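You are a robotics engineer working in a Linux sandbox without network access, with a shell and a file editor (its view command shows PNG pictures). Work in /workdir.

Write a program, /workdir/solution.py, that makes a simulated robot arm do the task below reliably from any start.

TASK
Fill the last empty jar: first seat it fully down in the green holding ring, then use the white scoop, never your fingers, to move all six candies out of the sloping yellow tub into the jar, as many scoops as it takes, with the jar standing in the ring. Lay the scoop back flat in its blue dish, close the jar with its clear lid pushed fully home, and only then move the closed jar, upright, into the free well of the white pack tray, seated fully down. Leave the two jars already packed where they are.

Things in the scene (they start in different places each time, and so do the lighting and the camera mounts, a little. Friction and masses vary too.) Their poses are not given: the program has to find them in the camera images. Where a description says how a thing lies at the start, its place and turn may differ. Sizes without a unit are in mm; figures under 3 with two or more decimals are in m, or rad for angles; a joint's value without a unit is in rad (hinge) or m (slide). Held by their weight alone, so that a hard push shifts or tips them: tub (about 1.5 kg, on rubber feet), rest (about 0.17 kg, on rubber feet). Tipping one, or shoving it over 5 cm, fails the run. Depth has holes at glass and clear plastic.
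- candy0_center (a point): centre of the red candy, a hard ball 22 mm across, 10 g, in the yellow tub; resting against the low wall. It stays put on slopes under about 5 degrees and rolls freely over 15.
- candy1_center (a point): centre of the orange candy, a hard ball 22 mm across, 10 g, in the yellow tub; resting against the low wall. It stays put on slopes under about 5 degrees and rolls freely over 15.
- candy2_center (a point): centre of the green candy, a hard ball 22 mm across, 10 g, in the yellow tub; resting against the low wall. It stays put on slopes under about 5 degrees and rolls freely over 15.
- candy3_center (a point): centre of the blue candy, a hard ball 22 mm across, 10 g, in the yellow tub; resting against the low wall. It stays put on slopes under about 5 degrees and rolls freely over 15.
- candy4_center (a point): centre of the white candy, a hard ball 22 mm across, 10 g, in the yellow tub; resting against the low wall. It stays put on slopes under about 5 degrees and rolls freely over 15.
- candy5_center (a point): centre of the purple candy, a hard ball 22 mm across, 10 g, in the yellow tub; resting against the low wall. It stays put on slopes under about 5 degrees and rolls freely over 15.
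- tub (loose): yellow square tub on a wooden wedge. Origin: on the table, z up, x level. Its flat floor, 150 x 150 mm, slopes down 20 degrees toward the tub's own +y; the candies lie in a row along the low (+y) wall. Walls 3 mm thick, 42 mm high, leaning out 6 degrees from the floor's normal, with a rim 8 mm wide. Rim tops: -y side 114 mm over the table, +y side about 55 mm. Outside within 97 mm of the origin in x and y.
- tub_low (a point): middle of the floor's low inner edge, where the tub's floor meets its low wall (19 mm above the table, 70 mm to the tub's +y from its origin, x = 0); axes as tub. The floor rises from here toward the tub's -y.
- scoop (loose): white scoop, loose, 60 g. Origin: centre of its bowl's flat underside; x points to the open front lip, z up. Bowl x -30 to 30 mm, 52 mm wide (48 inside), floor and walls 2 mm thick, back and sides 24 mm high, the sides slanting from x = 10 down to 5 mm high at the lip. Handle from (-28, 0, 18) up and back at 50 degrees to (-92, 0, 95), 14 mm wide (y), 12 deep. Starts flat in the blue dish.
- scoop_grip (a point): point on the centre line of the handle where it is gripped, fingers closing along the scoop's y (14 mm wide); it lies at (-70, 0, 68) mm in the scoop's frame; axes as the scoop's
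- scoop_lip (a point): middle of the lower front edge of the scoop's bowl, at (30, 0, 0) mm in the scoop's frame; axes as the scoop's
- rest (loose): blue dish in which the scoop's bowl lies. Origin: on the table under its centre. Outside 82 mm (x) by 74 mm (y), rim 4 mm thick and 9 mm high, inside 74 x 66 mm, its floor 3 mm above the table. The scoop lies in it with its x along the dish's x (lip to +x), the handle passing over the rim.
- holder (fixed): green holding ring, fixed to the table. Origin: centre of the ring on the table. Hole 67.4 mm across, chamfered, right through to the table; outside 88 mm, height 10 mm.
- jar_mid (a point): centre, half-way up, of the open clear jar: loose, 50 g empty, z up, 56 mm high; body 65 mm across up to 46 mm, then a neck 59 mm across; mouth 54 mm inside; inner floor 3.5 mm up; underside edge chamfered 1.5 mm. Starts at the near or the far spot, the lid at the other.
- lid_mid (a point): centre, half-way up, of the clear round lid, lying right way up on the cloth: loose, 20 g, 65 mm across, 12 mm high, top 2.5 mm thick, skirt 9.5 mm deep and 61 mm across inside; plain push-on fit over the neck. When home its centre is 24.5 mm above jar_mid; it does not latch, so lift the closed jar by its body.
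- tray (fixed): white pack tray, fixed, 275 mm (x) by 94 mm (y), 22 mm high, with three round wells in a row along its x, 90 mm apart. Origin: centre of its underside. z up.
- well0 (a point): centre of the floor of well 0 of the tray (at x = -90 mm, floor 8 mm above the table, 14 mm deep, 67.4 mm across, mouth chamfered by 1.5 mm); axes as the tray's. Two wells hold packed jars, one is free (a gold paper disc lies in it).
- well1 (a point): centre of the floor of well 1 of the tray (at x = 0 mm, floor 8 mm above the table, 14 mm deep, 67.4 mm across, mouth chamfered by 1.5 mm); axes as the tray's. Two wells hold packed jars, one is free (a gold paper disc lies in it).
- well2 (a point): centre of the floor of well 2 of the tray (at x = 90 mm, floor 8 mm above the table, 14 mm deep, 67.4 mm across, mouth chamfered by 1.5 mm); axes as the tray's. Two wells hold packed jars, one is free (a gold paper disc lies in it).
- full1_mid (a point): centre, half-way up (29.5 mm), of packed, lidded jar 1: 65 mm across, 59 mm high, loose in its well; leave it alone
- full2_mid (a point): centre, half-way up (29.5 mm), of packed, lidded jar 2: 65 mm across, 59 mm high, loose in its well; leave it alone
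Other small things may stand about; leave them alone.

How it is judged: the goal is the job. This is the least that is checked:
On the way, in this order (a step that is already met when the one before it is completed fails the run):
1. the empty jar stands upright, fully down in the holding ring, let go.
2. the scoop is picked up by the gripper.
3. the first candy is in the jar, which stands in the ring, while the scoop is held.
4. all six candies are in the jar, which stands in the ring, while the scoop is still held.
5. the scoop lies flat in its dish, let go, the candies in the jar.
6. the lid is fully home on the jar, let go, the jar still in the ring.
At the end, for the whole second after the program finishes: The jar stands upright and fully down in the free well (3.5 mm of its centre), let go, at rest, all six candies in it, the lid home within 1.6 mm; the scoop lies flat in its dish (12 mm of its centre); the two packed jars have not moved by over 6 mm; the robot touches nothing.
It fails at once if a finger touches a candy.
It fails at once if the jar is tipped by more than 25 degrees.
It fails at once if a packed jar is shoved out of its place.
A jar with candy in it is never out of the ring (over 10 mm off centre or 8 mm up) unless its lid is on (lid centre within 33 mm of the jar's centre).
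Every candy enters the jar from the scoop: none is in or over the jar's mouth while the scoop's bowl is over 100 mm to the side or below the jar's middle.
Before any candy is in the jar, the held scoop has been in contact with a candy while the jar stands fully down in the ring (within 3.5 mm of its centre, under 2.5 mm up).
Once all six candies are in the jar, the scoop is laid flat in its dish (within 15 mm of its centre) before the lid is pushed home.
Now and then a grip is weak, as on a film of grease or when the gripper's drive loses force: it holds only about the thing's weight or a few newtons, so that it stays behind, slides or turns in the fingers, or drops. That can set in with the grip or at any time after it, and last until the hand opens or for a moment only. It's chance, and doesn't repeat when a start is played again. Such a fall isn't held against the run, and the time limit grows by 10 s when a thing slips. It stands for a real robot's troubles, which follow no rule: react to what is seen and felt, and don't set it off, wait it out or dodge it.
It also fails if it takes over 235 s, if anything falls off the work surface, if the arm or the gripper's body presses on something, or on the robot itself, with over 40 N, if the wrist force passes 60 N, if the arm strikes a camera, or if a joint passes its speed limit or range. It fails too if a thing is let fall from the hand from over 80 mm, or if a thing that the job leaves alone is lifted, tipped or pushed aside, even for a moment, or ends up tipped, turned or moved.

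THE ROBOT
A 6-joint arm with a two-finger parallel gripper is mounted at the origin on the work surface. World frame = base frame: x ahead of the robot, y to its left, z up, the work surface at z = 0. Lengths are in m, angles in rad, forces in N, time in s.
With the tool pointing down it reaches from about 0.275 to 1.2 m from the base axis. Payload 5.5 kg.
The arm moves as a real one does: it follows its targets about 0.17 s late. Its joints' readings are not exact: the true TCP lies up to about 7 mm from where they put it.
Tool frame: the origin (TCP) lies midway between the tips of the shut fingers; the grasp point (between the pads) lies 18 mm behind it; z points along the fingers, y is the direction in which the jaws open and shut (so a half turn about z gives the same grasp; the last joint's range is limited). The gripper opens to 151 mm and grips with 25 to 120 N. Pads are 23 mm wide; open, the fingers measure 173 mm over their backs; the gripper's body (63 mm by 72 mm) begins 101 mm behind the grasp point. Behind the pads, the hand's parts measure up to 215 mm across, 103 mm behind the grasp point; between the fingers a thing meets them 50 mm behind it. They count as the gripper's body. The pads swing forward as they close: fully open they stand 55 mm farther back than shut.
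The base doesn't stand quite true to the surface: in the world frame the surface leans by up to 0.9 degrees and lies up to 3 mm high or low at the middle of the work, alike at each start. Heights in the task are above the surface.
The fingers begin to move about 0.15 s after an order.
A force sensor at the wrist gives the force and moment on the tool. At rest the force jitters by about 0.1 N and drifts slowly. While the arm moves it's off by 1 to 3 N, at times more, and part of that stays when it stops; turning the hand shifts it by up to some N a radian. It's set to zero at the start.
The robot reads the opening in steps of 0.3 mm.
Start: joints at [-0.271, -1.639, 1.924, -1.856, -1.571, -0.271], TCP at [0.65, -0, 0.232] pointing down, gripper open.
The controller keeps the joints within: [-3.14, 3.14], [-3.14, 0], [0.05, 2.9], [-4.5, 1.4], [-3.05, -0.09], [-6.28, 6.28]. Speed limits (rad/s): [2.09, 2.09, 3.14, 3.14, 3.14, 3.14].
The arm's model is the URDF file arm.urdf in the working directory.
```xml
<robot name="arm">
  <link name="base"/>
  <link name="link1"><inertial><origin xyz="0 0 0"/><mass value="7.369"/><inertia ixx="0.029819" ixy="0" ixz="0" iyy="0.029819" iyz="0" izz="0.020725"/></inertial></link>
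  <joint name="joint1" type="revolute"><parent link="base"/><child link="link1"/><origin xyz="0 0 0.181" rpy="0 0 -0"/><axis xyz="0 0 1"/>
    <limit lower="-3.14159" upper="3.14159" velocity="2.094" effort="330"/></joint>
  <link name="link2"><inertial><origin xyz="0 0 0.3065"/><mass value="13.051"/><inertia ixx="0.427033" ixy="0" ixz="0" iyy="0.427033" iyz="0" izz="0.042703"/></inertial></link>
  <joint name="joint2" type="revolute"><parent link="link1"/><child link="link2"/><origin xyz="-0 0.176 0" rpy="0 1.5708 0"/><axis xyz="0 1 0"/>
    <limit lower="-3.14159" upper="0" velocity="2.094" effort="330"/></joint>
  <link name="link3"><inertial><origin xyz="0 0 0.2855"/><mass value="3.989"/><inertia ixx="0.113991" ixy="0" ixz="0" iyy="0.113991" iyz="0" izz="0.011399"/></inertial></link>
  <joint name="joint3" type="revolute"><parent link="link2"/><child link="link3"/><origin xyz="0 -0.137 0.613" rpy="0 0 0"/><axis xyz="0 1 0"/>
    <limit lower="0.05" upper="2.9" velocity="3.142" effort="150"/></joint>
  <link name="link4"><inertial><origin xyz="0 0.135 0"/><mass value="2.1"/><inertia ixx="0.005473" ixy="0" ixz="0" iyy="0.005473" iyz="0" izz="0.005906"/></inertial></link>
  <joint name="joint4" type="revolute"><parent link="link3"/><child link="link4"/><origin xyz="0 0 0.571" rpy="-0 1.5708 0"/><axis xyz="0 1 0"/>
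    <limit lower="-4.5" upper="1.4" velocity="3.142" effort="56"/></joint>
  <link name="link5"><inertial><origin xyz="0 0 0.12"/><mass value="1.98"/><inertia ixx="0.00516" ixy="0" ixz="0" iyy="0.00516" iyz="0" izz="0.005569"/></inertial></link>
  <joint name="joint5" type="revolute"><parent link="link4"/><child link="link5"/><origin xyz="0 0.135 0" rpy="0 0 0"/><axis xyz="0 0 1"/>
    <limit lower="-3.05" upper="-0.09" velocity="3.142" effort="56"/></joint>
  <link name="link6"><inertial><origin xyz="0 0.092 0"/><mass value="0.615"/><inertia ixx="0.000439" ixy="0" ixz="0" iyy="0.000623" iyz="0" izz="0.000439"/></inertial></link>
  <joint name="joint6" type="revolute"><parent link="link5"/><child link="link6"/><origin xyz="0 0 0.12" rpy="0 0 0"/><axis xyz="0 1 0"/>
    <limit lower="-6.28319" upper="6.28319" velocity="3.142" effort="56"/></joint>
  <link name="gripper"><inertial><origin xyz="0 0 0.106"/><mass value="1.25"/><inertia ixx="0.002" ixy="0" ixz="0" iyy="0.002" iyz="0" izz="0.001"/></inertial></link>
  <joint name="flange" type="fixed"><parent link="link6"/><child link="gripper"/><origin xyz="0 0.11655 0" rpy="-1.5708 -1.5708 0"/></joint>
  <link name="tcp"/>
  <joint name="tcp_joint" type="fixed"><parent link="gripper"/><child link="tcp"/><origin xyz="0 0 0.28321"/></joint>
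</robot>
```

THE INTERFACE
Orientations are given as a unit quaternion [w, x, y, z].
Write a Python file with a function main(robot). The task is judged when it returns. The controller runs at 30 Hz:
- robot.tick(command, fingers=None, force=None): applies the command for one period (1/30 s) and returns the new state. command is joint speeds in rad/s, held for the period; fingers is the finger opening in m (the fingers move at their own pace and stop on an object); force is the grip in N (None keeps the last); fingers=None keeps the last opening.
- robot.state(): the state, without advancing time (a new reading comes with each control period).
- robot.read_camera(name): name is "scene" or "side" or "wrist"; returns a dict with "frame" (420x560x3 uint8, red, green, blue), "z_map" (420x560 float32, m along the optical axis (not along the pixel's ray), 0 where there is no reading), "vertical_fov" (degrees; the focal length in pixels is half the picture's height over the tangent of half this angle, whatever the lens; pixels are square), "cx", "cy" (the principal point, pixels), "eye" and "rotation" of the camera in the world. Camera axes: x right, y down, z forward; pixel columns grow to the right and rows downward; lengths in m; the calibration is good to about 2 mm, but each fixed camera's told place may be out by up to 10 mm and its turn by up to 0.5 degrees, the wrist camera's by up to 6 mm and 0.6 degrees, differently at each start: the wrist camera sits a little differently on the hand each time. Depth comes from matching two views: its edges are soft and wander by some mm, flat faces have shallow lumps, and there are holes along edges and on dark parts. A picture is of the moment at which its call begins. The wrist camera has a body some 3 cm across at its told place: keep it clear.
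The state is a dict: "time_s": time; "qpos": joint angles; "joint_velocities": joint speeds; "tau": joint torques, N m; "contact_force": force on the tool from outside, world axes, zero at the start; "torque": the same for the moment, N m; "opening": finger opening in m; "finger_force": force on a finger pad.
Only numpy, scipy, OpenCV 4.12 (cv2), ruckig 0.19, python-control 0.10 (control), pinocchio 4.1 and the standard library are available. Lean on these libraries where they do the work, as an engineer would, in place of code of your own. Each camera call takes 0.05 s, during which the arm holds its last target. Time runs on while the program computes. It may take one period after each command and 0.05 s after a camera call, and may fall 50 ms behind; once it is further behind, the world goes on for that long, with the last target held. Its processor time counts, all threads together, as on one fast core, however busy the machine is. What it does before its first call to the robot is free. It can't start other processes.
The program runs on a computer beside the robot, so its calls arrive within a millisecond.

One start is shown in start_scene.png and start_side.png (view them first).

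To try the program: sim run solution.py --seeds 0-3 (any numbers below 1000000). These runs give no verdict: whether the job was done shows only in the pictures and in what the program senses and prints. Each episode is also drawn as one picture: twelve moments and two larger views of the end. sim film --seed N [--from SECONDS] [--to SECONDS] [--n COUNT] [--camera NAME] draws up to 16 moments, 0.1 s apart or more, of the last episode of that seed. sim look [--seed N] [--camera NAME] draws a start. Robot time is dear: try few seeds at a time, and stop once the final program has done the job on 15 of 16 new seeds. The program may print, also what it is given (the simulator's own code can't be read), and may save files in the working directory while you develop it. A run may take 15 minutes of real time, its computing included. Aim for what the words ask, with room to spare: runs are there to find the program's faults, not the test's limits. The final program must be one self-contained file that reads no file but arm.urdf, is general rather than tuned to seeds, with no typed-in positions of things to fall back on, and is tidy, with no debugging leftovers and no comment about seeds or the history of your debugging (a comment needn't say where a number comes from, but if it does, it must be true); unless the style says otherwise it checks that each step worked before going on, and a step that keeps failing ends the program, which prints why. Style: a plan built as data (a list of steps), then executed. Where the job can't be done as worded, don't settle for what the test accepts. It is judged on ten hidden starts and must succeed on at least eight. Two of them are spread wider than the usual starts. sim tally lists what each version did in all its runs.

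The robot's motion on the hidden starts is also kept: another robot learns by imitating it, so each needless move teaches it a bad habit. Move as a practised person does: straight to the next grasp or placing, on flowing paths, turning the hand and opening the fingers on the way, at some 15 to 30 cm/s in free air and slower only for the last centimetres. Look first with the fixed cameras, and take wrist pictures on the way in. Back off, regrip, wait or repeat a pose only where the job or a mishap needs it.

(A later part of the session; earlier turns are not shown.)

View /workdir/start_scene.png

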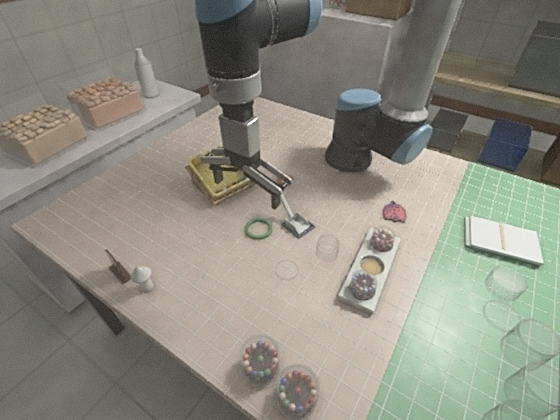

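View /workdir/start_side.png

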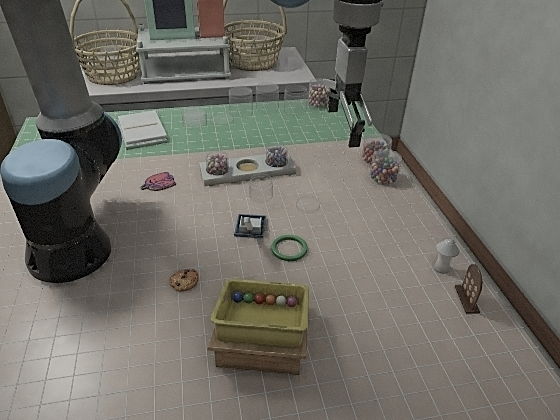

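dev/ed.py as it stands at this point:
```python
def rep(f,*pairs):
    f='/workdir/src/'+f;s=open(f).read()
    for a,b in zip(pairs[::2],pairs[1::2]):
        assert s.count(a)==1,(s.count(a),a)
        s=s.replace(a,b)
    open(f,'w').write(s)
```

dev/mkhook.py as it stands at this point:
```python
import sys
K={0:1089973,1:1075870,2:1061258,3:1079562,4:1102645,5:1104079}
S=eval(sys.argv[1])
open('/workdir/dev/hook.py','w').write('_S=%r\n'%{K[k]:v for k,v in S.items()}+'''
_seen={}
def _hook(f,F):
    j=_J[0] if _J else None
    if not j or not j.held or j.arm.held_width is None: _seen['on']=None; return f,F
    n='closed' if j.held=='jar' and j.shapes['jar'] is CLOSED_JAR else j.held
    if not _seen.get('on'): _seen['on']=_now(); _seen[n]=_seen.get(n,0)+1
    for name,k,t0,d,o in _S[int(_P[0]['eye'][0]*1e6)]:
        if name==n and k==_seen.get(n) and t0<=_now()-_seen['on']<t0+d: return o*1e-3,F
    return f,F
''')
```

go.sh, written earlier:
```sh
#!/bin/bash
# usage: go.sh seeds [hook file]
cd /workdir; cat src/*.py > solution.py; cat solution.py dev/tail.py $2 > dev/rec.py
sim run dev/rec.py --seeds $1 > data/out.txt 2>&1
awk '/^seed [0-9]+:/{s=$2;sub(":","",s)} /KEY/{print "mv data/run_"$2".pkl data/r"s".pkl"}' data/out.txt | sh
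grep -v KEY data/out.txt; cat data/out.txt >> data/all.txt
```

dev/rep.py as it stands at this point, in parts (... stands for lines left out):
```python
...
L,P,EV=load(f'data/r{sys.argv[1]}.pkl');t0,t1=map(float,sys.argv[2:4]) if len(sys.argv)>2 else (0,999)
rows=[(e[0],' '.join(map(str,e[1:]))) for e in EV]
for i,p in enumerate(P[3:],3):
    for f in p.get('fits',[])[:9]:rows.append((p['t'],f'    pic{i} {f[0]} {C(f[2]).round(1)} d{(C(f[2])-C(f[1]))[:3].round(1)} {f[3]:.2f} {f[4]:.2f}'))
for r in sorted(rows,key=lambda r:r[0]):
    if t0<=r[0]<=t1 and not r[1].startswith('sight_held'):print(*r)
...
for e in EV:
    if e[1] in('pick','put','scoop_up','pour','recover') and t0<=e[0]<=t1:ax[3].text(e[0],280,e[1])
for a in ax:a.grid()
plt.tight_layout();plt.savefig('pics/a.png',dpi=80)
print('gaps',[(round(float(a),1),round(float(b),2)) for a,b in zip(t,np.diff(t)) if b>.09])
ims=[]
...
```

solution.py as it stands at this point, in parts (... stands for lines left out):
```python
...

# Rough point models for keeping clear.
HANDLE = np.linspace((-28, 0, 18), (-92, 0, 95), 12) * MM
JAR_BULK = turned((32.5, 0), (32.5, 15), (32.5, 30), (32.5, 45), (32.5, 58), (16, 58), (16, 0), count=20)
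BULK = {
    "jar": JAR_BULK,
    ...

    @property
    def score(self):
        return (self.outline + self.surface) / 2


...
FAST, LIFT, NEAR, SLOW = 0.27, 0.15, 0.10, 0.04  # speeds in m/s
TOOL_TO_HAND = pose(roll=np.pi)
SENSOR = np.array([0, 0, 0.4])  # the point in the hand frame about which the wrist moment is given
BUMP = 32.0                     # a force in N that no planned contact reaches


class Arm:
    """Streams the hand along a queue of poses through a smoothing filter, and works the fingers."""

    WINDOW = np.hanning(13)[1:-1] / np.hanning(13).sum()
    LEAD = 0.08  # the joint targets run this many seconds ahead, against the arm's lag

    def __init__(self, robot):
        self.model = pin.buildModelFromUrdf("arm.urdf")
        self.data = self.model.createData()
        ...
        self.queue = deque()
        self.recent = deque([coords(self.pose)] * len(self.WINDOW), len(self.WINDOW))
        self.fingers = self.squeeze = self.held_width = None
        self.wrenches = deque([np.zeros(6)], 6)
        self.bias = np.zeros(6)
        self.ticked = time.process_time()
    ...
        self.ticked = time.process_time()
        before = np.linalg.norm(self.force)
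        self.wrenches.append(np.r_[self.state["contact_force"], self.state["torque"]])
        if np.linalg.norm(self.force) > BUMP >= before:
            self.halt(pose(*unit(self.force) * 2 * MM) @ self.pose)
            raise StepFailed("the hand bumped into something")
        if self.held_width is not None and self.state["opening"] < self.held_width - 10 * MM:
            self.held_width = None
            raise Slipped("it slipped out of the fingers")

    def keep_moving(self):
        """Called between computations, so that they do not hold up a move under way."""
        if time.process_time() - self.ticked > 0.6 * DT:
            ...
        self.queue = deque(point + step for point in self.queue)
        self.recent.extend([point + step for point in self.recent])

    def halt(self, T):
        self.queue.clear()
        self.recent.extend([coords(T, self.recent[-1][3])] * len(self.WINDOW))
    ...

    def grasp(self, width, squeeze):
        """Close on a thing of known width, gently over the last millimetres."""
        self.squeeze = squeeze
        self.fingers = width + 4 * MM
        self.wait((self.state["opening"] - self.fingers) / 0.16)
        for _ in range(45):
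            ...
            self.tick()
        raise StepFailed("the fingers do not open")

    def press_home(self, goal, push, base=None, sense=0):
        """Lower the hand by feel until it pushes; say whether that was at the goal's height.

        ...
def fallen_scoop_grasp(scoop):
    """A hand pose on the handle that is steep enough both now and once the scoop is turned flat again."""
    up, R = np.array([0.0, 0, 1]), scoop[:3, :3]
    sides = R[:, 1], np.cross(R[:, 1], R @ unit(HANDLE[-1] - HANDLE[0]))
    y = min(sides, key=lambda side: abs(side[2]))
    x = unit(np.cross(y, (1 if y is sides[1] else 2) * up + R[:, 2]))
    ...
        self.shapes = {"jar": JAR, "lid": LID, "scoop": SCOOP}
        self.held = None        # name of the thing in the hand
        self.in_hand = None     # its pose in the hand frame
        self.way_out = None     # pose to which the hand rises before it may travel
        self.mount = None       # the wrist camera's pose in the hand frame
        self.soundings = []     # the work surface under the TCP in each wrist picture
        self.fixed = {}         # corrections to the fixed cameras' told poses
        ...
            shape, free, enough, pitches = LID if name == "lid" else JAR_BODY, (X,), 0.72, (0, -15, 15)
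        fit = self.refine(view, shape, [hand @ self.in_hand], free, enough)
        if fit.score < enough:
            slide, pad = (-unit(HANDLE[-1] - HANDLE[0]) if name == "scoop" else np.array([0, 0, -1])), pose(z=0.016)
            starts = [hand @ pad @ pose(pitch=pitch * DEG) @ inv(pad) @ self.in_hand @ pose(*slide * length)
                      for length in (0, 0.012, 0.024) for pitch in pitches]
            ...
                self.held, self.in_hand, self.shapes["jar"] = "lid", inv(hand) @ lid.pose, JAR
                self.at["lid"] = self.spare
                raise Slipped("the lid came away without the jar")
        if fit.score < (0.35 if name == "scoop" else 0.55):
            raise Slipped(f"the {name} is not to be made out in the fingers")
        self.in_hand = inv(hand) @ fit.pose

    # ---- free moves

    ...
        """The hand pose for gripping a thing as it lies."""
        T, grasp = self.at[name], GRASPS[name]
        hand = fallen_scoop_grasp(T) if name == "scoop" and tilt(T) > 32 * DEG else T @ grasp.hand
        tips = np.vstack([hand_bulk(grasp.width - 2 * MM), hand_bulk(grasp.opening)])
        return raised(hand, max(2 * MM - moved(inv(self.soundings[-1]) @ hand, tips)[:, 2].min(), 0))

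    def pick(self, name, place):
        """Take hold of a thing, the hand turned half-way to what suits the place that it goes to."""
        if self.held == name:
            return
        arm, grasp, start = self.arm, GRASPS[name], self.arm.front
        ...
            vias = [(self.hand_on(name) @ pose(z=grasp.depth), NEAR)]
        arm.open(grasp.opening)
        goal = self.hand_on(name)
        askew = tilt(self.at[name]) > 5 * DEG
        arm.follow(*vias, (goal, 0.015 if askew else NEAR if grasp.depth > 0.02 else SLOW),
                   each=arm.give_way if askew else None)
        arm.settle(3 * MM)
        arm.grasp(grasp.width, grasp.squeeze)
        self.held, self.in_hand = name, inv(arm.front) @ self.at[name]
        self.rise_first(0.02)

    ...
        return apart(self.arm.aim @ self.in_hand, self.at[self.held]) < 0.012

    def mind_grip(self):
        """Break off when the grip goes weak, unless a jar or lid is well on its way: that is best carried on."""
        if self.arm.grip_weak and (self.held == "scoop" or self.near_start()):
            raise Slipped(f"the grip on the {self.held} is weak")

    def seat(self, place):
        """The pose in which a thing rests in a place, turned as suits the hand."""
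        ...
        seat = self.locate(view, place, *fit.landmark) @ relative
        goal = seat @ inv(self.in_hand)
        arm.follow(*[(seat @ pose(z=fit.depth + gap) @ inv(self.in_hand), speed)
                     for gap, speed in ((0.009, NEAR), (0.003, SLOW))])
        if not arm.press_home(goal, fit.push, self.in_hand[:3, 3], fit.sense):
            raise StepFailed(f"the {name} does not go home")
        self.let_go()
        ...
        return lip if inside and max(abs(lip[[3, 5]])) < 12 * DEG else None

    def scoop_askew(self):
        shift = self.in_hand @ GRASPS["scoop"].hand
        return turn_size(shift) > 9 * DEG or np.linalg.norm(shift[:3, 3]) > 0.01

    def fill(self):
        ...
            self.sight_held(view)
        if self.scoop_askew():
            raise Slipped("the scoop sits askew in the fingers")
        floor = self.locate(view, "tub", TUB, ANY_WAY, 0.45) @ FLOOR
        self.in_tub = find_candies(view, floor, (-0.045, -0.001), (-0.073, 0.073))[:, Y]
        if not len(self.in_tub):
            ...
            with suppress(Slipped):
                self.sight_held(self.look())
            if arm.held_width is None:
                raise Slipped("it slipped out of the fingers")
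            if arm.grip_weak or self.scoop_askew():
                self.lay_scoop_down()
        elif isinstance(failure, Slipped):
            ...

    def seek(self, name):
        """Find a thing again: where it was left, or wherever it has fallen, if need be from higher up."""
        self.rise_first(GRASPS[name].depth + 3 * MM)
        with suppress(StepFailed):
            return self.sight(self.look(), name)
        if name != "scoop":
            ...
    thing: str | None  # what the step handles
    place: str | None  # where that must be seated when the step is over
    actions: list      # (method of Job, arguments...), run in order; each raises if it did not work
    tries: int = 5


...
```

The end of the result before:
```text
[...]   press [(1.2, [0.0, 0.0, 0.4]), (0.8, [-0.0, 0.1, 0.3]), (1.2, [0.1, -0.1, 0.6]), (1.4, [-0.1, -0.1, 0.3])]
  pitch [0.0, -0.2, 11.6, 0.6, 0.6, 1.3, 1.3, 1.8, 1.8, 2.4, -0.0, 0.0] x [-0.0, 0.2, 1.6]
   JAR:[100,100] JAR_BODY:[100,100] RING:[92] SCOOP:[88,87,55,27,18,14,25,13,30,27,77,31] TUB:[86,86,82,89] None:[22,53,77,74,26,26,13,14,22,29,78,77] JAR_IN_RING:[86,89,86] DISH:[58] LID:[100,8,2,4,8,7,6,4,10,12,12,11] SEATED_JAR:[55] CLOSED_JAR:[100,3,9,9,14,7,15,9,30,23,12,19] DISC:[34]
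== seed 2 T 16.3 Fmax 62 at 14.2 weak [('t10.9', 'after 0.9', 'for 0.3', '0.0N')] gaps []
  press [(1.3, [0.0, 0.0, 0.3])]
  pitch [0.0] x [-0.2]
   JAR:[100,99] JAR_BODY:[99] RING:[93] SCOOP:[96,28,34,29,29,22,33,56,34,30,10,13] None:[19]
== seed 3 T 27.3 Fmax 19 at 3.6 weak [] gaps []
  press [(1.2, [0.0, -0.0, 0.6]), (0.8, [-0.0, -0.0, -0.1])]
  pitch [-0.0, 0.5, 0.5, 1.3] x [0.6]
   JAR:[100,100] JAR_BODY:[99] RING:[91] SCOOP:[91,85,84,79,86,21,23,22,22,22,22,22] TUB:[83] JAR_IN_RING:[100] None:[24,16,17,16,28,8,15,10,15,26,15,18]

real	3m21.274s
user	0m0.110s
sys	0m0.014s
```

```bash
cd /workdir; sed -i "s/    for f in p.get('fits',\[\])\[:9\]:rows/    for f in {f[0]:f for f in sorted(p.get('fits',[]),key=lambda f:f[3]+f[4])}.values():rows/" dev/rep.py
i=0; for a in "0 3 7" "0 18.5 26" "2 9.5 17" "3 17.5 23"; do echo == $a; python3 dev/rep.py $a | cut -c1-130; cp pics/b.png pics/b$i.png; cp pics/a.png pics/a$i.png; i=$((i+1)); done; python3 -c "
import cv2,numpy as np
r=lambda n:cv2.imread('pics/'+n+'.png')
cv2.imwrite('pics/b.png',np.vstack([r(f'b{i}')[:330] for i in range(4)]));h=lambda n:cv2.resize(r(n),None,fx=.6,fy=.8,interpolation=cv2.INTER_AREA);cv2.imwrite('pics/a.png',np.vstack([np.hstack([h('a0'),h('a1')]),np.hstack([h('a2'),h('a3')])]))"
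```

View /workdir/pics/b.png

View /workdir/pics/a.png

View /workdir/pics/film_24_2.png

```text
== 0 3 7
3.11 put ['jar', 'ring']
4.14     pic4 RING [629.3  30.9   3.9  55.3  -0.5  -0.3] d[1.2 0.8 0. ] 0.92 0.92
4.14     pic4 JAR_BODY [624.4  36.9  47.6  53.2  -0.5  -0.1] d[0.2 0.2 0. ] 1.00 1.00
4.22   in_hand [0.3, -0.0, -14.2, 0.0, 0.0, 0.0]
4.42 press_home []
4.56 recover ['jar']
4.66 pick ['jar', 'ring']
4.66 put ['jar', 'ring']
5.42     pic5 JAR_BODY [631.4  36.4  45.9  69.4  -0.6  -0.1] d[2.1 5.5 0.1] 0.67 0.67
5.42     pic5 RING [629.6  30.7   3.9  71.8  -0.4  -0.5] d[ 0.4 -0.1  0. ] 0.93 0.93
5.42     pic5 None [629.9  32.3  25.4  69.4  -1.6  -0.1] d[  0.6   1.4 -20.4] 0.96 0.96
5.51   in_hand [1.6, -0.0, -34.7, -0.0, -1.0, 0.0]
5.88 press_home []
gaps []
== 0 18.5 26
19.57 candies []
19.57 candies [[-7.8, 10.1], [-8.8, -11.4]]
19.57 scoop_up []
19.66 recover ['scoop']
19.76   in_hand [63.1, -0.0, -61.7, -0.3, 6.2, -0.1]
19.76     pic13 SCOOP [617.3 -10.2  74.3  75.1  25.8   0.5] d[-0.1 -0.4  0.2] 0.84 0.91
21.14     pic14 None [ 557.5 -169.4  130.2   87.    51.9   -1.3] d[ 0.2 20.9 37.8] 0.71 0.00
21.14     pic14 SCOOP [ 563.7 -123.6   98.4   84.8   31.6   -2.6] d[  4.6  -1.9 -23.9] 0.49 0.00
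21.66   in_hand [15.0, 0.0, -66.0, -0.4, 37.3, -0.3]
22.69     pic15 None [ 558.7 -126.7   39.6   87.8   47.1   -0.7] d[-0.2 -6.4  0.8] 0.60 0.00
22.69     pic15 SCOOP [ 563.  -115.3   89.3   81.9   40.9   -4. ] d[ 4.7 22.3 27. ] 0.54 0.00
23.18 recover ['scoop']
23.27     pic16 None [ 559.  -126.4   39.4   87.8   49.2   -0.7] d[-0.2 -7.2  2.8] 0.57 0.00
23.27     pic16 SCOOP [ 563.4 -116.1   85.4   81.6   43.2   -4.4] d[ 4.8 20.5 25.3] 0.54 0.00
24.93     pic17 None [ 557.  -168.   131.7   87.2   53.3   -1.3] d[-0.2  5.9 25.7] 0.68 0.00
24.93     pic17 SCOOP [ 552.1 -155.1  152.6   90.8   63.6    4.4] d[-4.9 13.7 23.2] 0.61 0.00
25.44 recover ['scoop']
25.54     pic18 None [ 556.9 -168.5  132.    87.2   51.7   -1.3] d[-0.2  7.4 26.8] 0.66 0.00
25.54     pic18 SCOOP [ 552.7 -158.7  147.7   87.2   59.4    2.9] d[-4.2 12.1 19. ] 0.51 0.00
gaps []
== 2 9.5 17
9.59 grasp []
9.99 scoop_up []
10.76 recover ['scoop']
10.96     pic7 None [ 458.9 -108.   124.7   80.7   42.3   -0.8] d[ 0.1  2.5 22.6] 0.39 0.00
10.96     pic7 SCOOP [ 457.8 -121.7  101.8   67.9   50.    -2.3] d[ 1.   3.  14.2] 0.56 0.00
11.07 recover ['scoop']
11.54     pic8 SCOOP [ 452.1 -148.6   -0.7   60.7   -0.7    0. ] d[-0.5  0.9 -0.2] 0.88 0.82
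12.12 pick ['scoop', 'dish']
13.12     pic9 SCOOP [ 450.8 -148.9   -1.5   60.7   -0.6   -0.2] d[-1.3 -0.3 -0. ] 0.97 0.93
14.14 recover ['scoop']
14.24     pic10 SCOOP [ 451.  -148.8   -1.1   60.9   -0.6   -0.2] d[0.1 0.1 0. ] 0.94 0.91
14.32 pick ['scoop', 'dish']
14.59 grasp []
14.62 recover ['scoop']
14.72 pick ['scoop', 'dish']
14.72     pic11 SCOOP [ 451.  -148.8   -1.1   61.1   -0.6   -0.2] d[0. 0. 0.] 0.96 0.87
15.01 recover ['scoop']
15.11 pick ['scoop', 'dish']
15.11     pic12 SCOOP [ 451.  -148.7   -1.1   61.    -0.6   -0.2] d[0.  0.1 0. ] 0.93 0.88
15.46 recover ['scoop']
15.56     pic13 SCOOP [ 450.9 -148.7   -1.    61.1   -0.6   -0.3] d[-0.  -0.1 -0. ] 0.90 0.90
15.64 pick ['scoop', 'dish']
15.91 grasp []
15.94 recover ['scoop']
16.04 pick ['scoop', 'dish']
16.04     pic14 SCOOP [ 451.  -148.7   -1.1   60.8   -0.6   -0.2] d[0.1 0.  0. ] 0.89 0.89
gaps []
== 3 17.5 23
17.52   in_hand [69.3, 0.2, -53.2, 0.2, 0.5, 0.8]
17.52 candies [[-6.3, 12.9], [-16.0, -6.0]]
19.29 candies []
19.29 candies [[-1.7, 14.5], [-13.9, -2.8]]
19.29 scoop_up []
19.38 recover ['scoop']
19.48   in_hand [68.2, 0.1, -54.2, -0.2, 1.3, 0.4]
19.48     pic11 SCOOP [ 589.1 -151.1   71.8  108.    26.2   -1.1] d[ 0.5 -1.2 -0.4] 0.79 0.92
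21.12     pic12 None [570.7   2.1 132.5  79.3  51.7  -0.1] d[ 1.8  9.9 29. ] 0.57 0.00
21.12     pic12 SCOOP [574.9  57.6 143.3  82.7  12.5   2.3] d[-4.9  4.7 15.7] 0.42 0.00
21.64 recover ['scoop']
21.74     pic13 None [572.   12.2 142.1  79.   49.2  -0.1] d[ 3.  15.6 28.6] 0.53 0.00
21.74     pic13 SCOOP [575.1  58.5 143.4  82.3  12.5   2.3] d[-4.7  3.8 17.4] 0.47 0.00
22.26     pic14 None [571.8  11.  140.   79.   48.1  -0.1] d[ 3.2 16.9 38.3] 0.55 0.00
22.26     pic14 SCOOP [575.4  58.4 143.4  82.6  12.4   1.7] d[-4.4  3.7 17.5] 0.44 0.00
22.74 recover ['scoop']
22.84     pic15 None [571.6  10.1 138.2  79.   47.3  -0.1] d[ 3.1 16.  36.5] 0.54 0.00
22.84     pic15 SCOOP [575.4  58.3 143.1  82.4  12.2   1.8] d[-4.4  3.6 17.2] 0.44 0.00
gaps []
```

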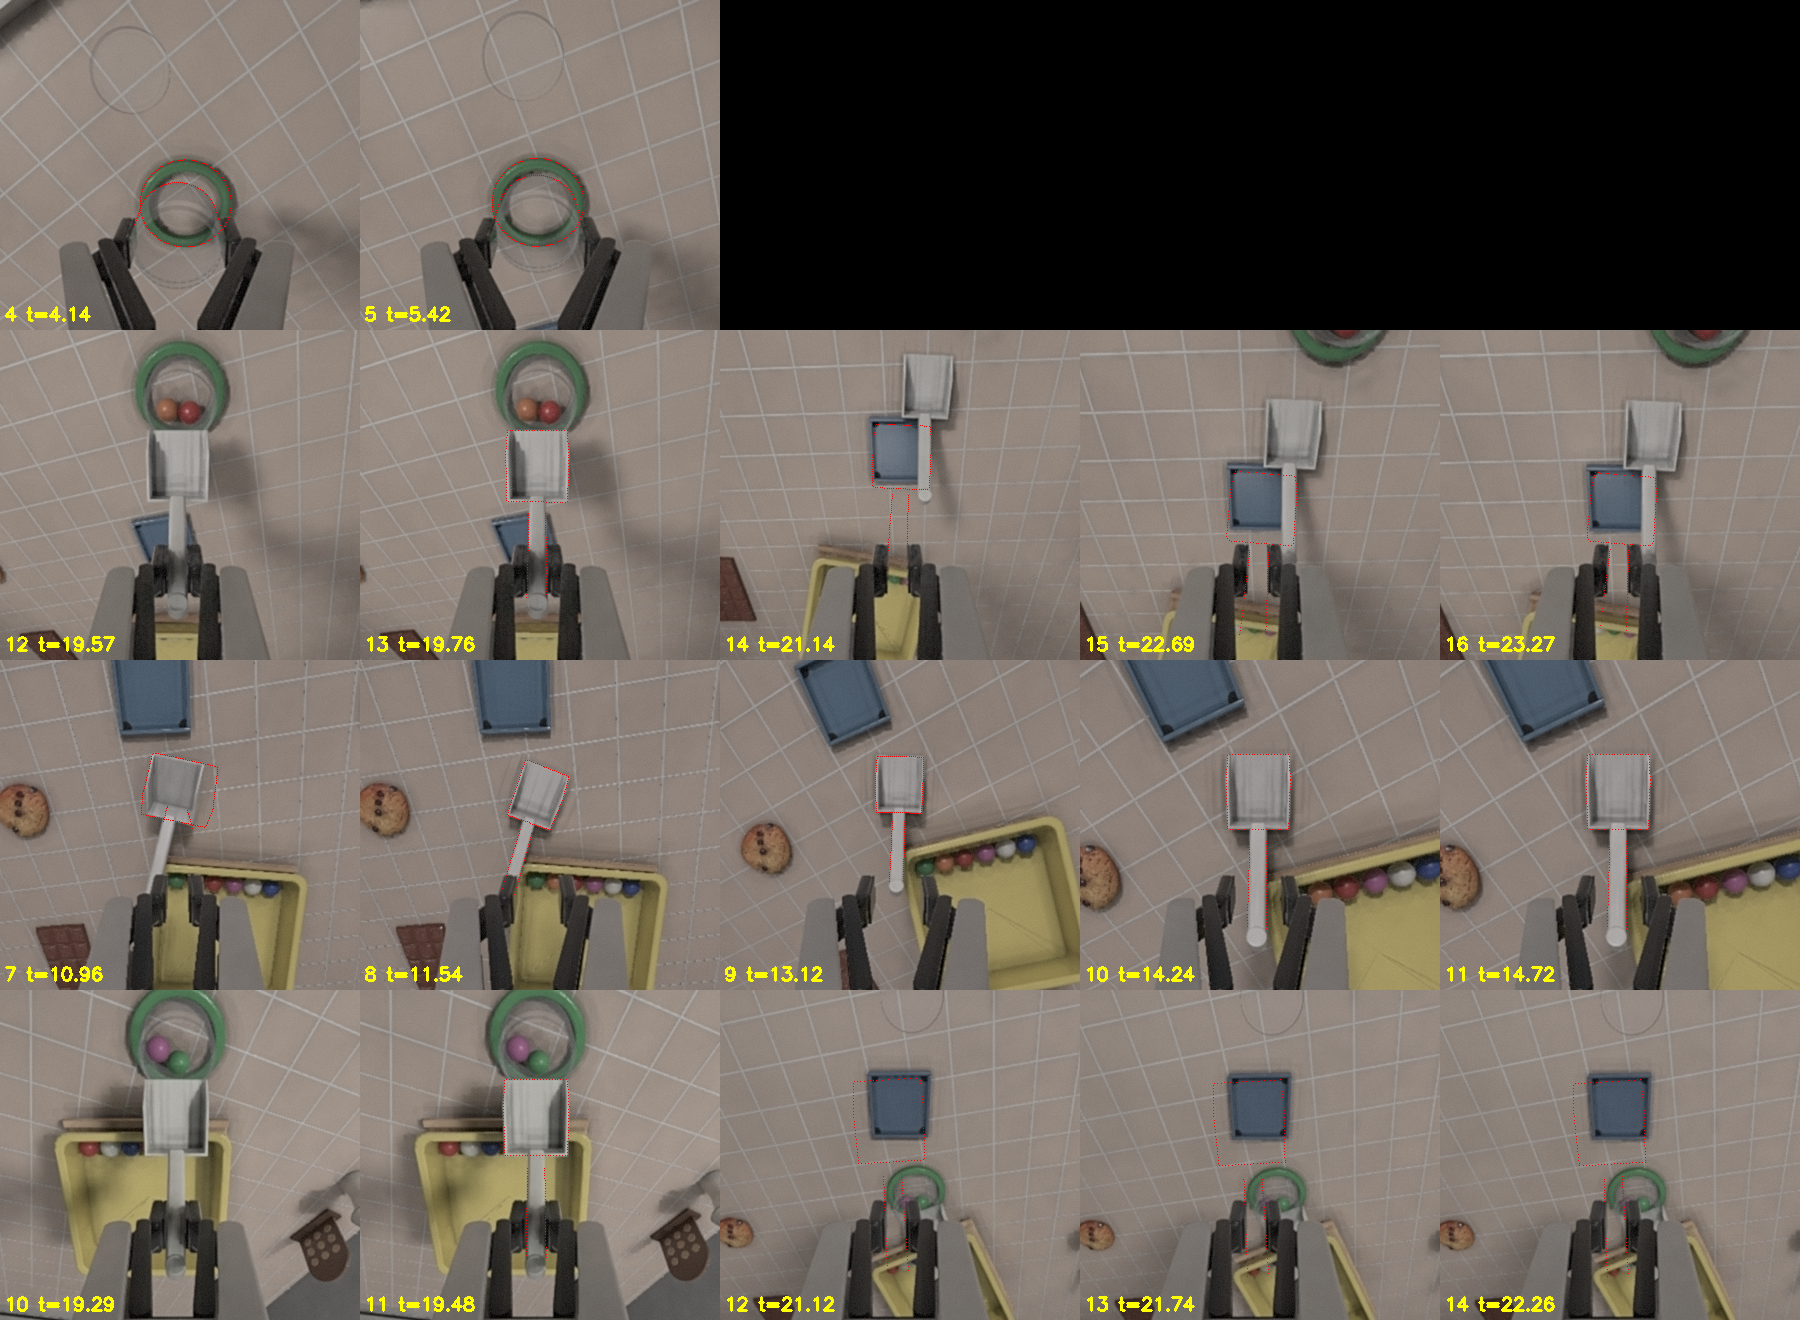

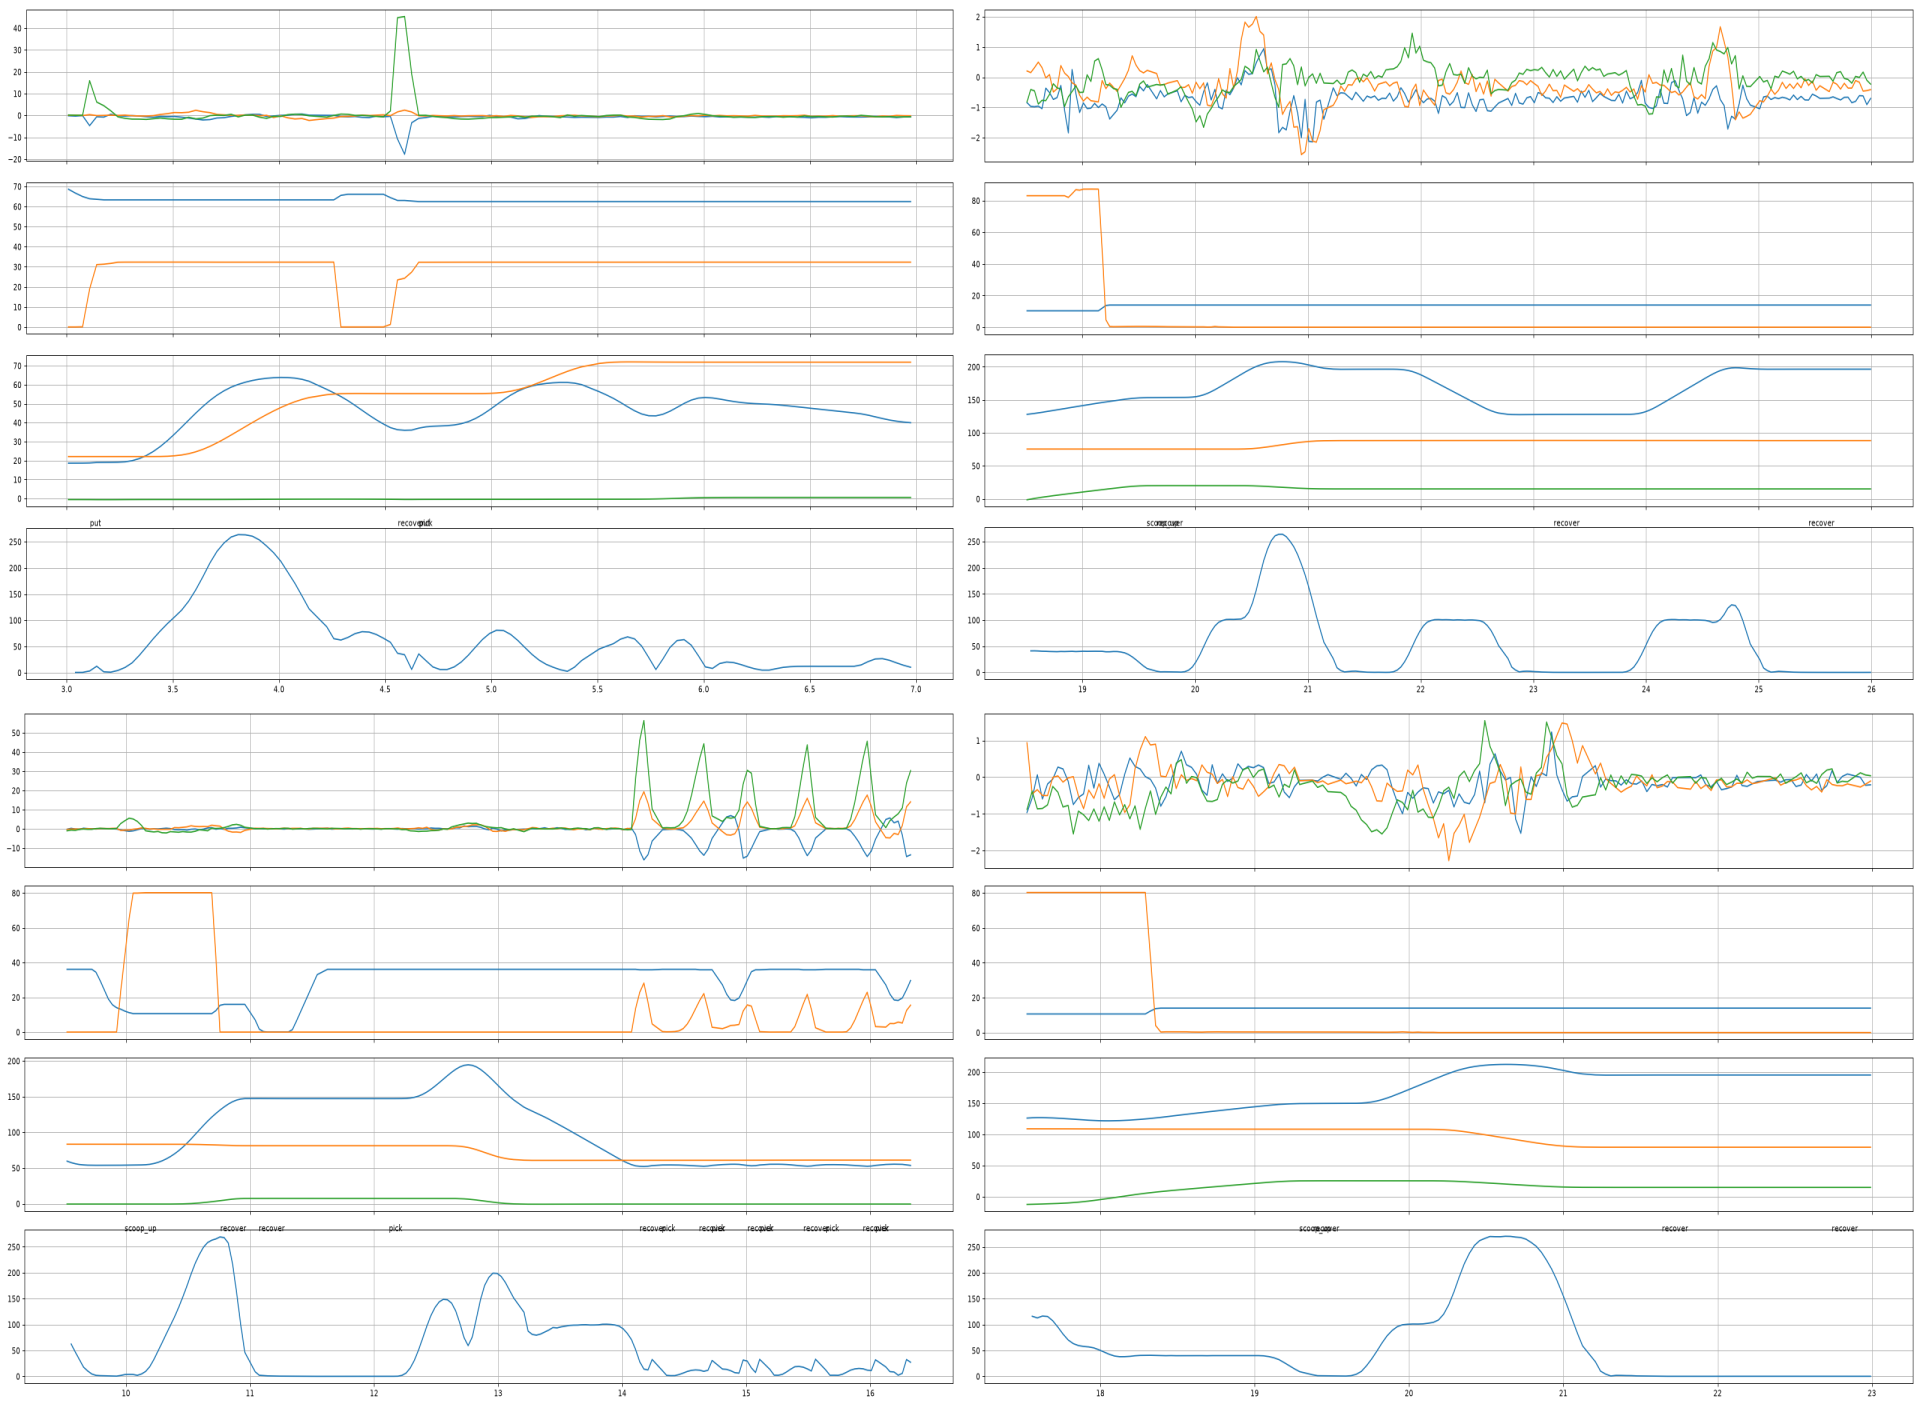

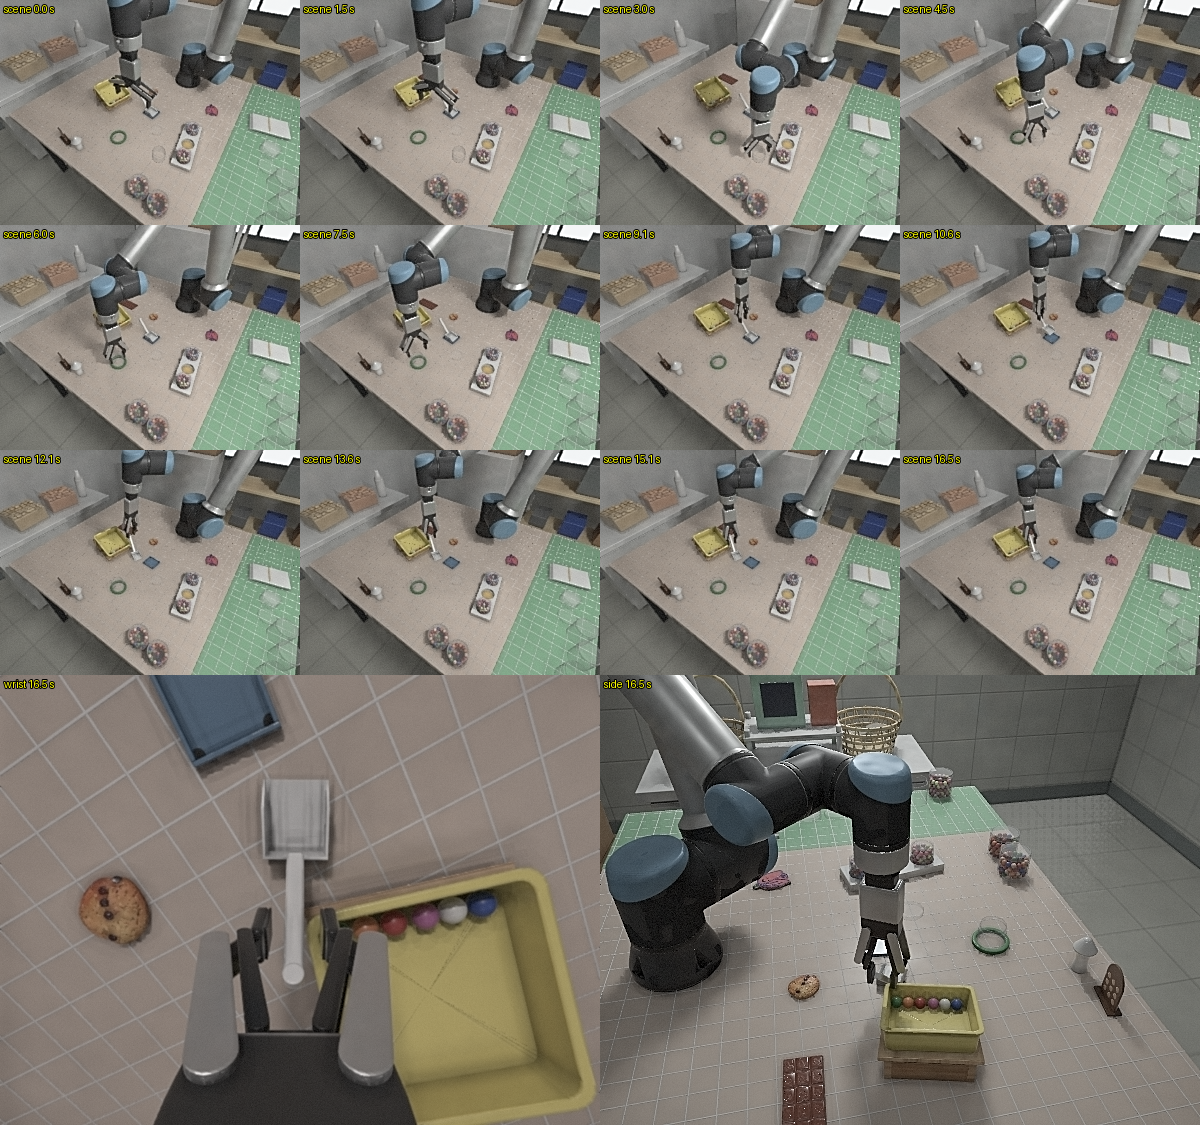

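```bash
cd /workdir/dev; python3 - <<'E'
from ed import rep
rep('c_view.py',"return (self.outline + self.surface) / 2","return np.sqrt(self.outline * self.surface)")
s=open('/workdir/src/e_arm.py').read()
s=s[:s.index('    def press_home')]+'''    def press_home(self, goal, push, depth=0.0, base=None, sense=0):
        """Lower the hand by feel until it pushes; say whether that was at the goal's height.

        The thing enters its place at depth over the goal. If it catches, the wrist moment shows on which side of
        its base (a point in the hand frame), and it is slid toward that side (sense 1) or away from it (-1).
        With sense 0 the first push ends the move.
        """
        while self.aim[2, 3] - self.front[2, 3] > 2 * MM:
            self.tick()
        self.tare()
        wary = caught = 0
        while caught < 60:
            left, load = self.aim[2, 3] - goal[2, 3], self.force[2]
            if left < (-0.3 if self.grip_weak else -2.5) * MM or (load > push and (left < 1.8 * MM or not sense)):
                return left < 1.8 * MM
            entered = left < depth - 4 * MM and not self.grip_doubtful
            speed = np.clip(8 * (left - 0.5 * MM), 0.004, 0.03 if entered else 0.012)
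            wary = 8 if load > 2.5 else wary - 1
            if wary > 0:
                speed, caught = 0.003 * np.clip(1 - load / 9, -3, 1), caught + 1
            self.nudge((0, 0, -speed * DT))
            if load > 5 and sense:
                moment = self.moment - np.cross(goal[:3, :3] @ (base - SENSOR), self.force)
                self.nudge(sense * unit(np.array([-moment[1], moment[0], 0])) * 0.003 * DT)
            self.give_way(axes=(1, 1, 0), allowed=8.0)
            self.tick()
        return False


'''
open('/workdir/src/e_arm.py','w').write(s)
rep('e_arm.py',"BUMP = 32.0                     # a force in N that no planned contact reaches\n","",
"        if np.linalg.norm(self.force) > BUMP >= before:","        if np.linalg.norm(self.force) > self.bump >= before:",
"        self.wrenches = deque(","        self.grip_doubtful = False  # whether this grip has been weak at some time\n        self.bump = self.BUMP_OPEN\n        self.wrenches = deque(",
"against the arm's lag\n","against the arm's lag\n    BUMP_OPEN, BUMP_GRIPPING = 14.0, 32.0  # forces in N that end a move\n",
'''            raise Slipped("it slipped out of the fingers")
''','''            raise Slipped("it slipped out of the fingers")
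        self.grip_doubtful = self.held_width is not None and (self.grip_doubtful or self.grip_weak)
''',"        self.squeeze = squeeze\n","        self.squeeze, self.bump = squeeze, self.BUMP_GRIPPING\n",
'''< 5 * MM:
                return
''','''< 5 * MM:
                self.bump = self.BUMP_OPEN
                return
''','''    def halt(self, T):''','''    def heighten(self, height):
        """Lift what is left of the path, gradually."""
        self.queue = deque(point + np.eye(6)[Z] * min(height, i * NEAR * DT) for i, point in enumerate(self.queue, 1))

    def halt(self, T):''')
rep('f_job.py','''        if fit.score < (0.35 if name == "scoop" else 0.55):
''','''        if fit.score < (0.35 if name == "scoop" else 0.55):
            if self.arm.state["finger_force"] < 0.1:
                self.arm.held_width = None
''','''        tips = np.vstack([hand_bulk(grasp.width - 2 * MM), hand_bulk(grasp.opening)])
''','''        tips = np.vstack([hand_bulk(grasp.width - 2 * MM), hand_bulk(grasp.opening)])
        if name == "scoop":
            things = self.obstacles("scoop")
            hand = max((pose(*T[:3, :3] @ UP_HANDLE * shift) @ hand for shift in (0, 0.01, 0.02, 0.03)),
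                       key=lambda option: min(things.query(moved(option, tips))[0].min(), 0.009))
''','''            slide, pad = (-unit(HANDLE[-1] - HANDLE[0]) if name == "scoop" else np.array([0, 0, -1])), pose(z=0.016)''',
'''            slide, pad = -UP_HANDLE if name == "scoop" else np.array([0, 0, -1]), pose(z=0.016)''',"R @ unit(HANDLE[-1] - HANDLE[0])","R @ UP_HANDLE",
'''        askew = tilt(self.at[name]) > 5 * DEG
        arm.follow(*vias, (goal, 0.015 if askew else NEAR if grasp.depth > 0.02 else SLOW),
                   each=arm.give_way if askew else None)
''','''        if name == self.strayed:
            arm.follow(*vias, (goal, 0.02), each=arm.give_way)
        else:
            arm.follow(*vias, (goal, SLOW if name == "lid" else NEAR))
''',"        self.held, self.in_hand = name, inv(arm.front) @ self.at[name]","        self.held, self.in_hand, self.strayed = name, inv(arm.front) @ self.at[name], None",
"        self.way_out = None     #","        self.strayed = None     # name of a thing that a mishap has left lying\n        self.way_out = None     #",
'''        self.rise_first(GRASPS[name].depth + 3 * MM)
        with''','''        self.strayed = name
        self.rise_first(GRASPS[name].depth + 3 * MM)
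        with''',
'''        shift = self.in_hand @ GRASPS["scoop"].hand
        return turn_size(shift) > 9 * DEG or np.linalg.norm(shift[:3, 3]) > 0.01''','''        """Whether the hand is too far from its place on the handle to be sure of clearing the tub."""
        shift = inv(self.in_hand @ GRASPS["scoop"].hand)
        harmless = UP_HANDLE * np.clip(shift[:3, 3] @ UP_HANDLE, 0, 0.015)
        return turn_size(shift) > 9 * DEG or np.linalg.norm(shift[:3, 3] - harmless) > 0.01''',
'''        """Break off when the grip goes weak, unless a jar or lid is well on its way: that is best carried on."""
        if self.arm.grip_weak and (self.held == "scoop" or self.near_start()):
            raise Slipped(f"the grip on the {self.held} is weak")
''','''        """Break off when the grip goes weak; a jar or lid that is well on its way is carried on, a little higher."""
        if self.arm.grip_weak and (self.held == "scoop" or self.near_start()):
            raise Slipped(f"the grip on the {self.held} is weak")
        if self.arm.grip_doubtful and not self.heightened:
            self.arm.heighten(0.02)
        self.heightened = self.arm.grip_doubtful
''',"        self.mount = None  ","        self.heightened = False\n        self.mount = None  ",
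'''(0.003, SLOW))])
        if not arm.press_home(goal, fit.push, self''','''(0.003, SLOW))],
                   each=None if arm.grip_weak else lambda: arm.grip_weak and arm.stop())
        if not arm.press_home(goal, fit.push, fit.depth, self''',"TUB, ANY_WAY, 0.45","TUB, ANY_WAY, 0.5")
rep('b_models.py',"JAR_BULK = ","UP_HANDLE = unit(HANDLE[-1] - HANDLE[0])\nJAR_BULK = ")
rep('g_plan.py',"tries: int = 5","tries: int = 6","tries=8","tries=10")
E
cd ..; cat src/*.py > solution.py; python3 -m pyflakes solution.py;  python3 dev/mkhook.py "{2:[('scoop',1,.55,.25,16),('scoop',2,1.3,.3,16),('lid',1,.05,.3,66),('closed',1,.05,.6,66)], 3:[('scoop',1,5.5,99,14.0),('closed',1,3.9,.3,66)], 0:[('scoop',1,7.0,99,13.9),('jar',1,1.0,.25,66),('lid',1,1.45,.25,66)]}"
time dev/go.sh 0,2,3 dev/hook.py; python3 dev/sum.py 0 2 3 2>&1 | cut -c1-250
```

```text
seed 0: ran (57.25 s, 0.53 s of it while the program computed)
  peaks (forces smoothed over 0.04 s; joint_speed as a share of its limit): {'wrist_N': 30.95, 'joint_speed': 0.48}
  printed:
    seat the jar in the ring: the jar does not go home
    scoop the candies into the jar: the grip on the scoop is weak
    close the jar: it slipped out of the fingers
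    close the jar: the hand bumped into something
    The jar is filled, closed and packed.
seed 2: ran (68.5 s, 1.28 s of it while the program computed)
  peaks (forces smoothed over 0.04 s; joint_speed as a share of its limit): {'wrist_N': 49.19, 'joint_speed': 0.38}
  printed:
    scoop the candies into the jar: the grip on the scoop is weak
    scoop the candies into the jar: it slipped out of the fingers
    scoop the candies into the jar: the scoop sits askew in the fingers
    scoop the candies into the jar: it slipped out of the fingers
    scoop the candies into the jar: the scoop sits askew in the fingers
    close the jar: the grip on the lid is weak
    close the jar: the hand bumped into something
    close the jar: it slipped out of the fingers
    pack the jar: the grip on the jar is weak
    pack the jar: the hand bumped into something
    The jar is filled, closed and packed.
seed 3: ran (33.22 s, 0.62 s of it while the program computed)
  peaks (forces smoothed over 0.04 s; joint_speed as a share of its limit): {'wrist_N': 8.46, 'joint_speed': 0.43}
  printed:
    scoop the candies into the jar: the grip on the scoop is weak
    scoop the candies into the jar: the scoop is not to be made out in the fingers
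    scoop the candies into the jar: the scoop is not to be seen
    scoop the candies into the jar: the scoop is not to be seen
    scoop the candies into the jar: the scoop is not to be seen
    scoop the candies into the jar: the scoop is not to be seen
    scoop the candies into the jar: the scoop is not to be seen
    scoop the candies into the jar: the scoop is not to be seen
    scoop the candies into the jar: the scoop is not to be seen
    scoop the candies into the jar: the scoop is not to be seen
    Stopped at 'scoop the candies into the jar': no success in 10 tries; the last time, the scoop is not to be seen
seed 0 drawn, picture: /workdir/pics/film_27_0.png
seed 2 drawn, picture: /workdir/pics/film_27_2.png
seed 3 drawn, picture: /workdir/pics/film_27_3.png
3 run
== seed 0 T 56.0 Fmax 40 at 49.0 weak [('t4.3', 'after 1.2', 'for 0.2', '0.0N'), ('t48.7', 'after 1.7', 'for 0.2', '0.0N'), ('t49.0', 'after 2.0', 'for 0.0', '2.0N')] gaps []
  press [(2.1, False, [0.3, 0.1, 25.9]), (1.8, [-0.1, 0.2, -1.1]), (0.9, [-0.0, 0.1, -0.1]), (1.4, [-0.3, -0.2, 0.2])]
  pitch [0.0, -0.3, 0.4, 0.2, 1.2, 1.1, 1.1, 0.6, 0.5, 1.2, 1.2, 1.1, -0.0, 0.0] x [0.3, 2.5, 0.4, -0.1]
   JAR:[100,100] JAR_BODY:[100,52,100] RING:[92,99] None:[27,19,84] SCOOP:[92,86,81,86,87,85,82,89,80,87,79,86] TUB:[84,82,84] JAR_IN_RING:[88,79,100] DISH:[69] LID:[100,84] SEATED_JAR:[50] CLOSED_JAR:[100,99,100] DISC:[46]
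== seed 2 T 67.1 Fmax 65 at 54.2 weak [('t10.4', 'after 0.9', 'for 0.3', '0.0N'), ('t18.5', 'after 1.7', 'for 0.3', '0.1N'), ('t54.0', 'after 0.4', 'for 0.2', '0.0N'), ('t54.3', 'after 0.7', 'for 0.0', '1.7N'), ('t61.0', 'after 0.7', 'for 0.1', '0.0N
  press [(1.3, [-0.2, 0.1, 0.3]), (0.9, [-0.1, 0.0, -0.2]), (1.1, [-0.0, -0.2, 1.1]), (0.3, np.False_, [0.3, -0.3, 3.9]), (1.3, [-0.4, -0.0, 0.4])]
  pitch [0.0, -0.3, 0.3, 7.9, 7.8, 8.4, 8.4, 9.3, 9.4, 0.3, 0.4, 0.7, -0.0, 0.0] x [-0.2, 0.3, 1.0]
   JAR:[100,99] JAR_BODY:[99,100] RING:[93] SCOOP:[95,25,31,35,30,21,22,39,29,26,12,14] None:[16,10] TUB:[80,82,82] JAR_IN_RING:[100,100,100] DISH:[75] LID:[100,99,89] SEATED_JAR:[55] CLOSED_JAR:[100,98,83] DISC:[44]
== seed 3 T 31.8 Fmax 19 at 3.7 weak [('t19.3', 'after 8.9', 'for 0.1', '0.0N')] gaps []
  press [(1.2, [-0.1, 0.0, 0.6])]
  pitch [0.0, 0.0, 0.1, 0.9] x [0.6]
   JAR:[100,99] JAR_BODY:[100] RING:[90] SCOOP:[91,86,82,84,22,15,22,15,17,19,27,34] TUB:[83] JAR_IN_RING:[86] None:[20,17,16,14,28,13,16,13,16,25,16,18]

real	3m1.457s
user	0m0.055s
sys	0m0.031s
```

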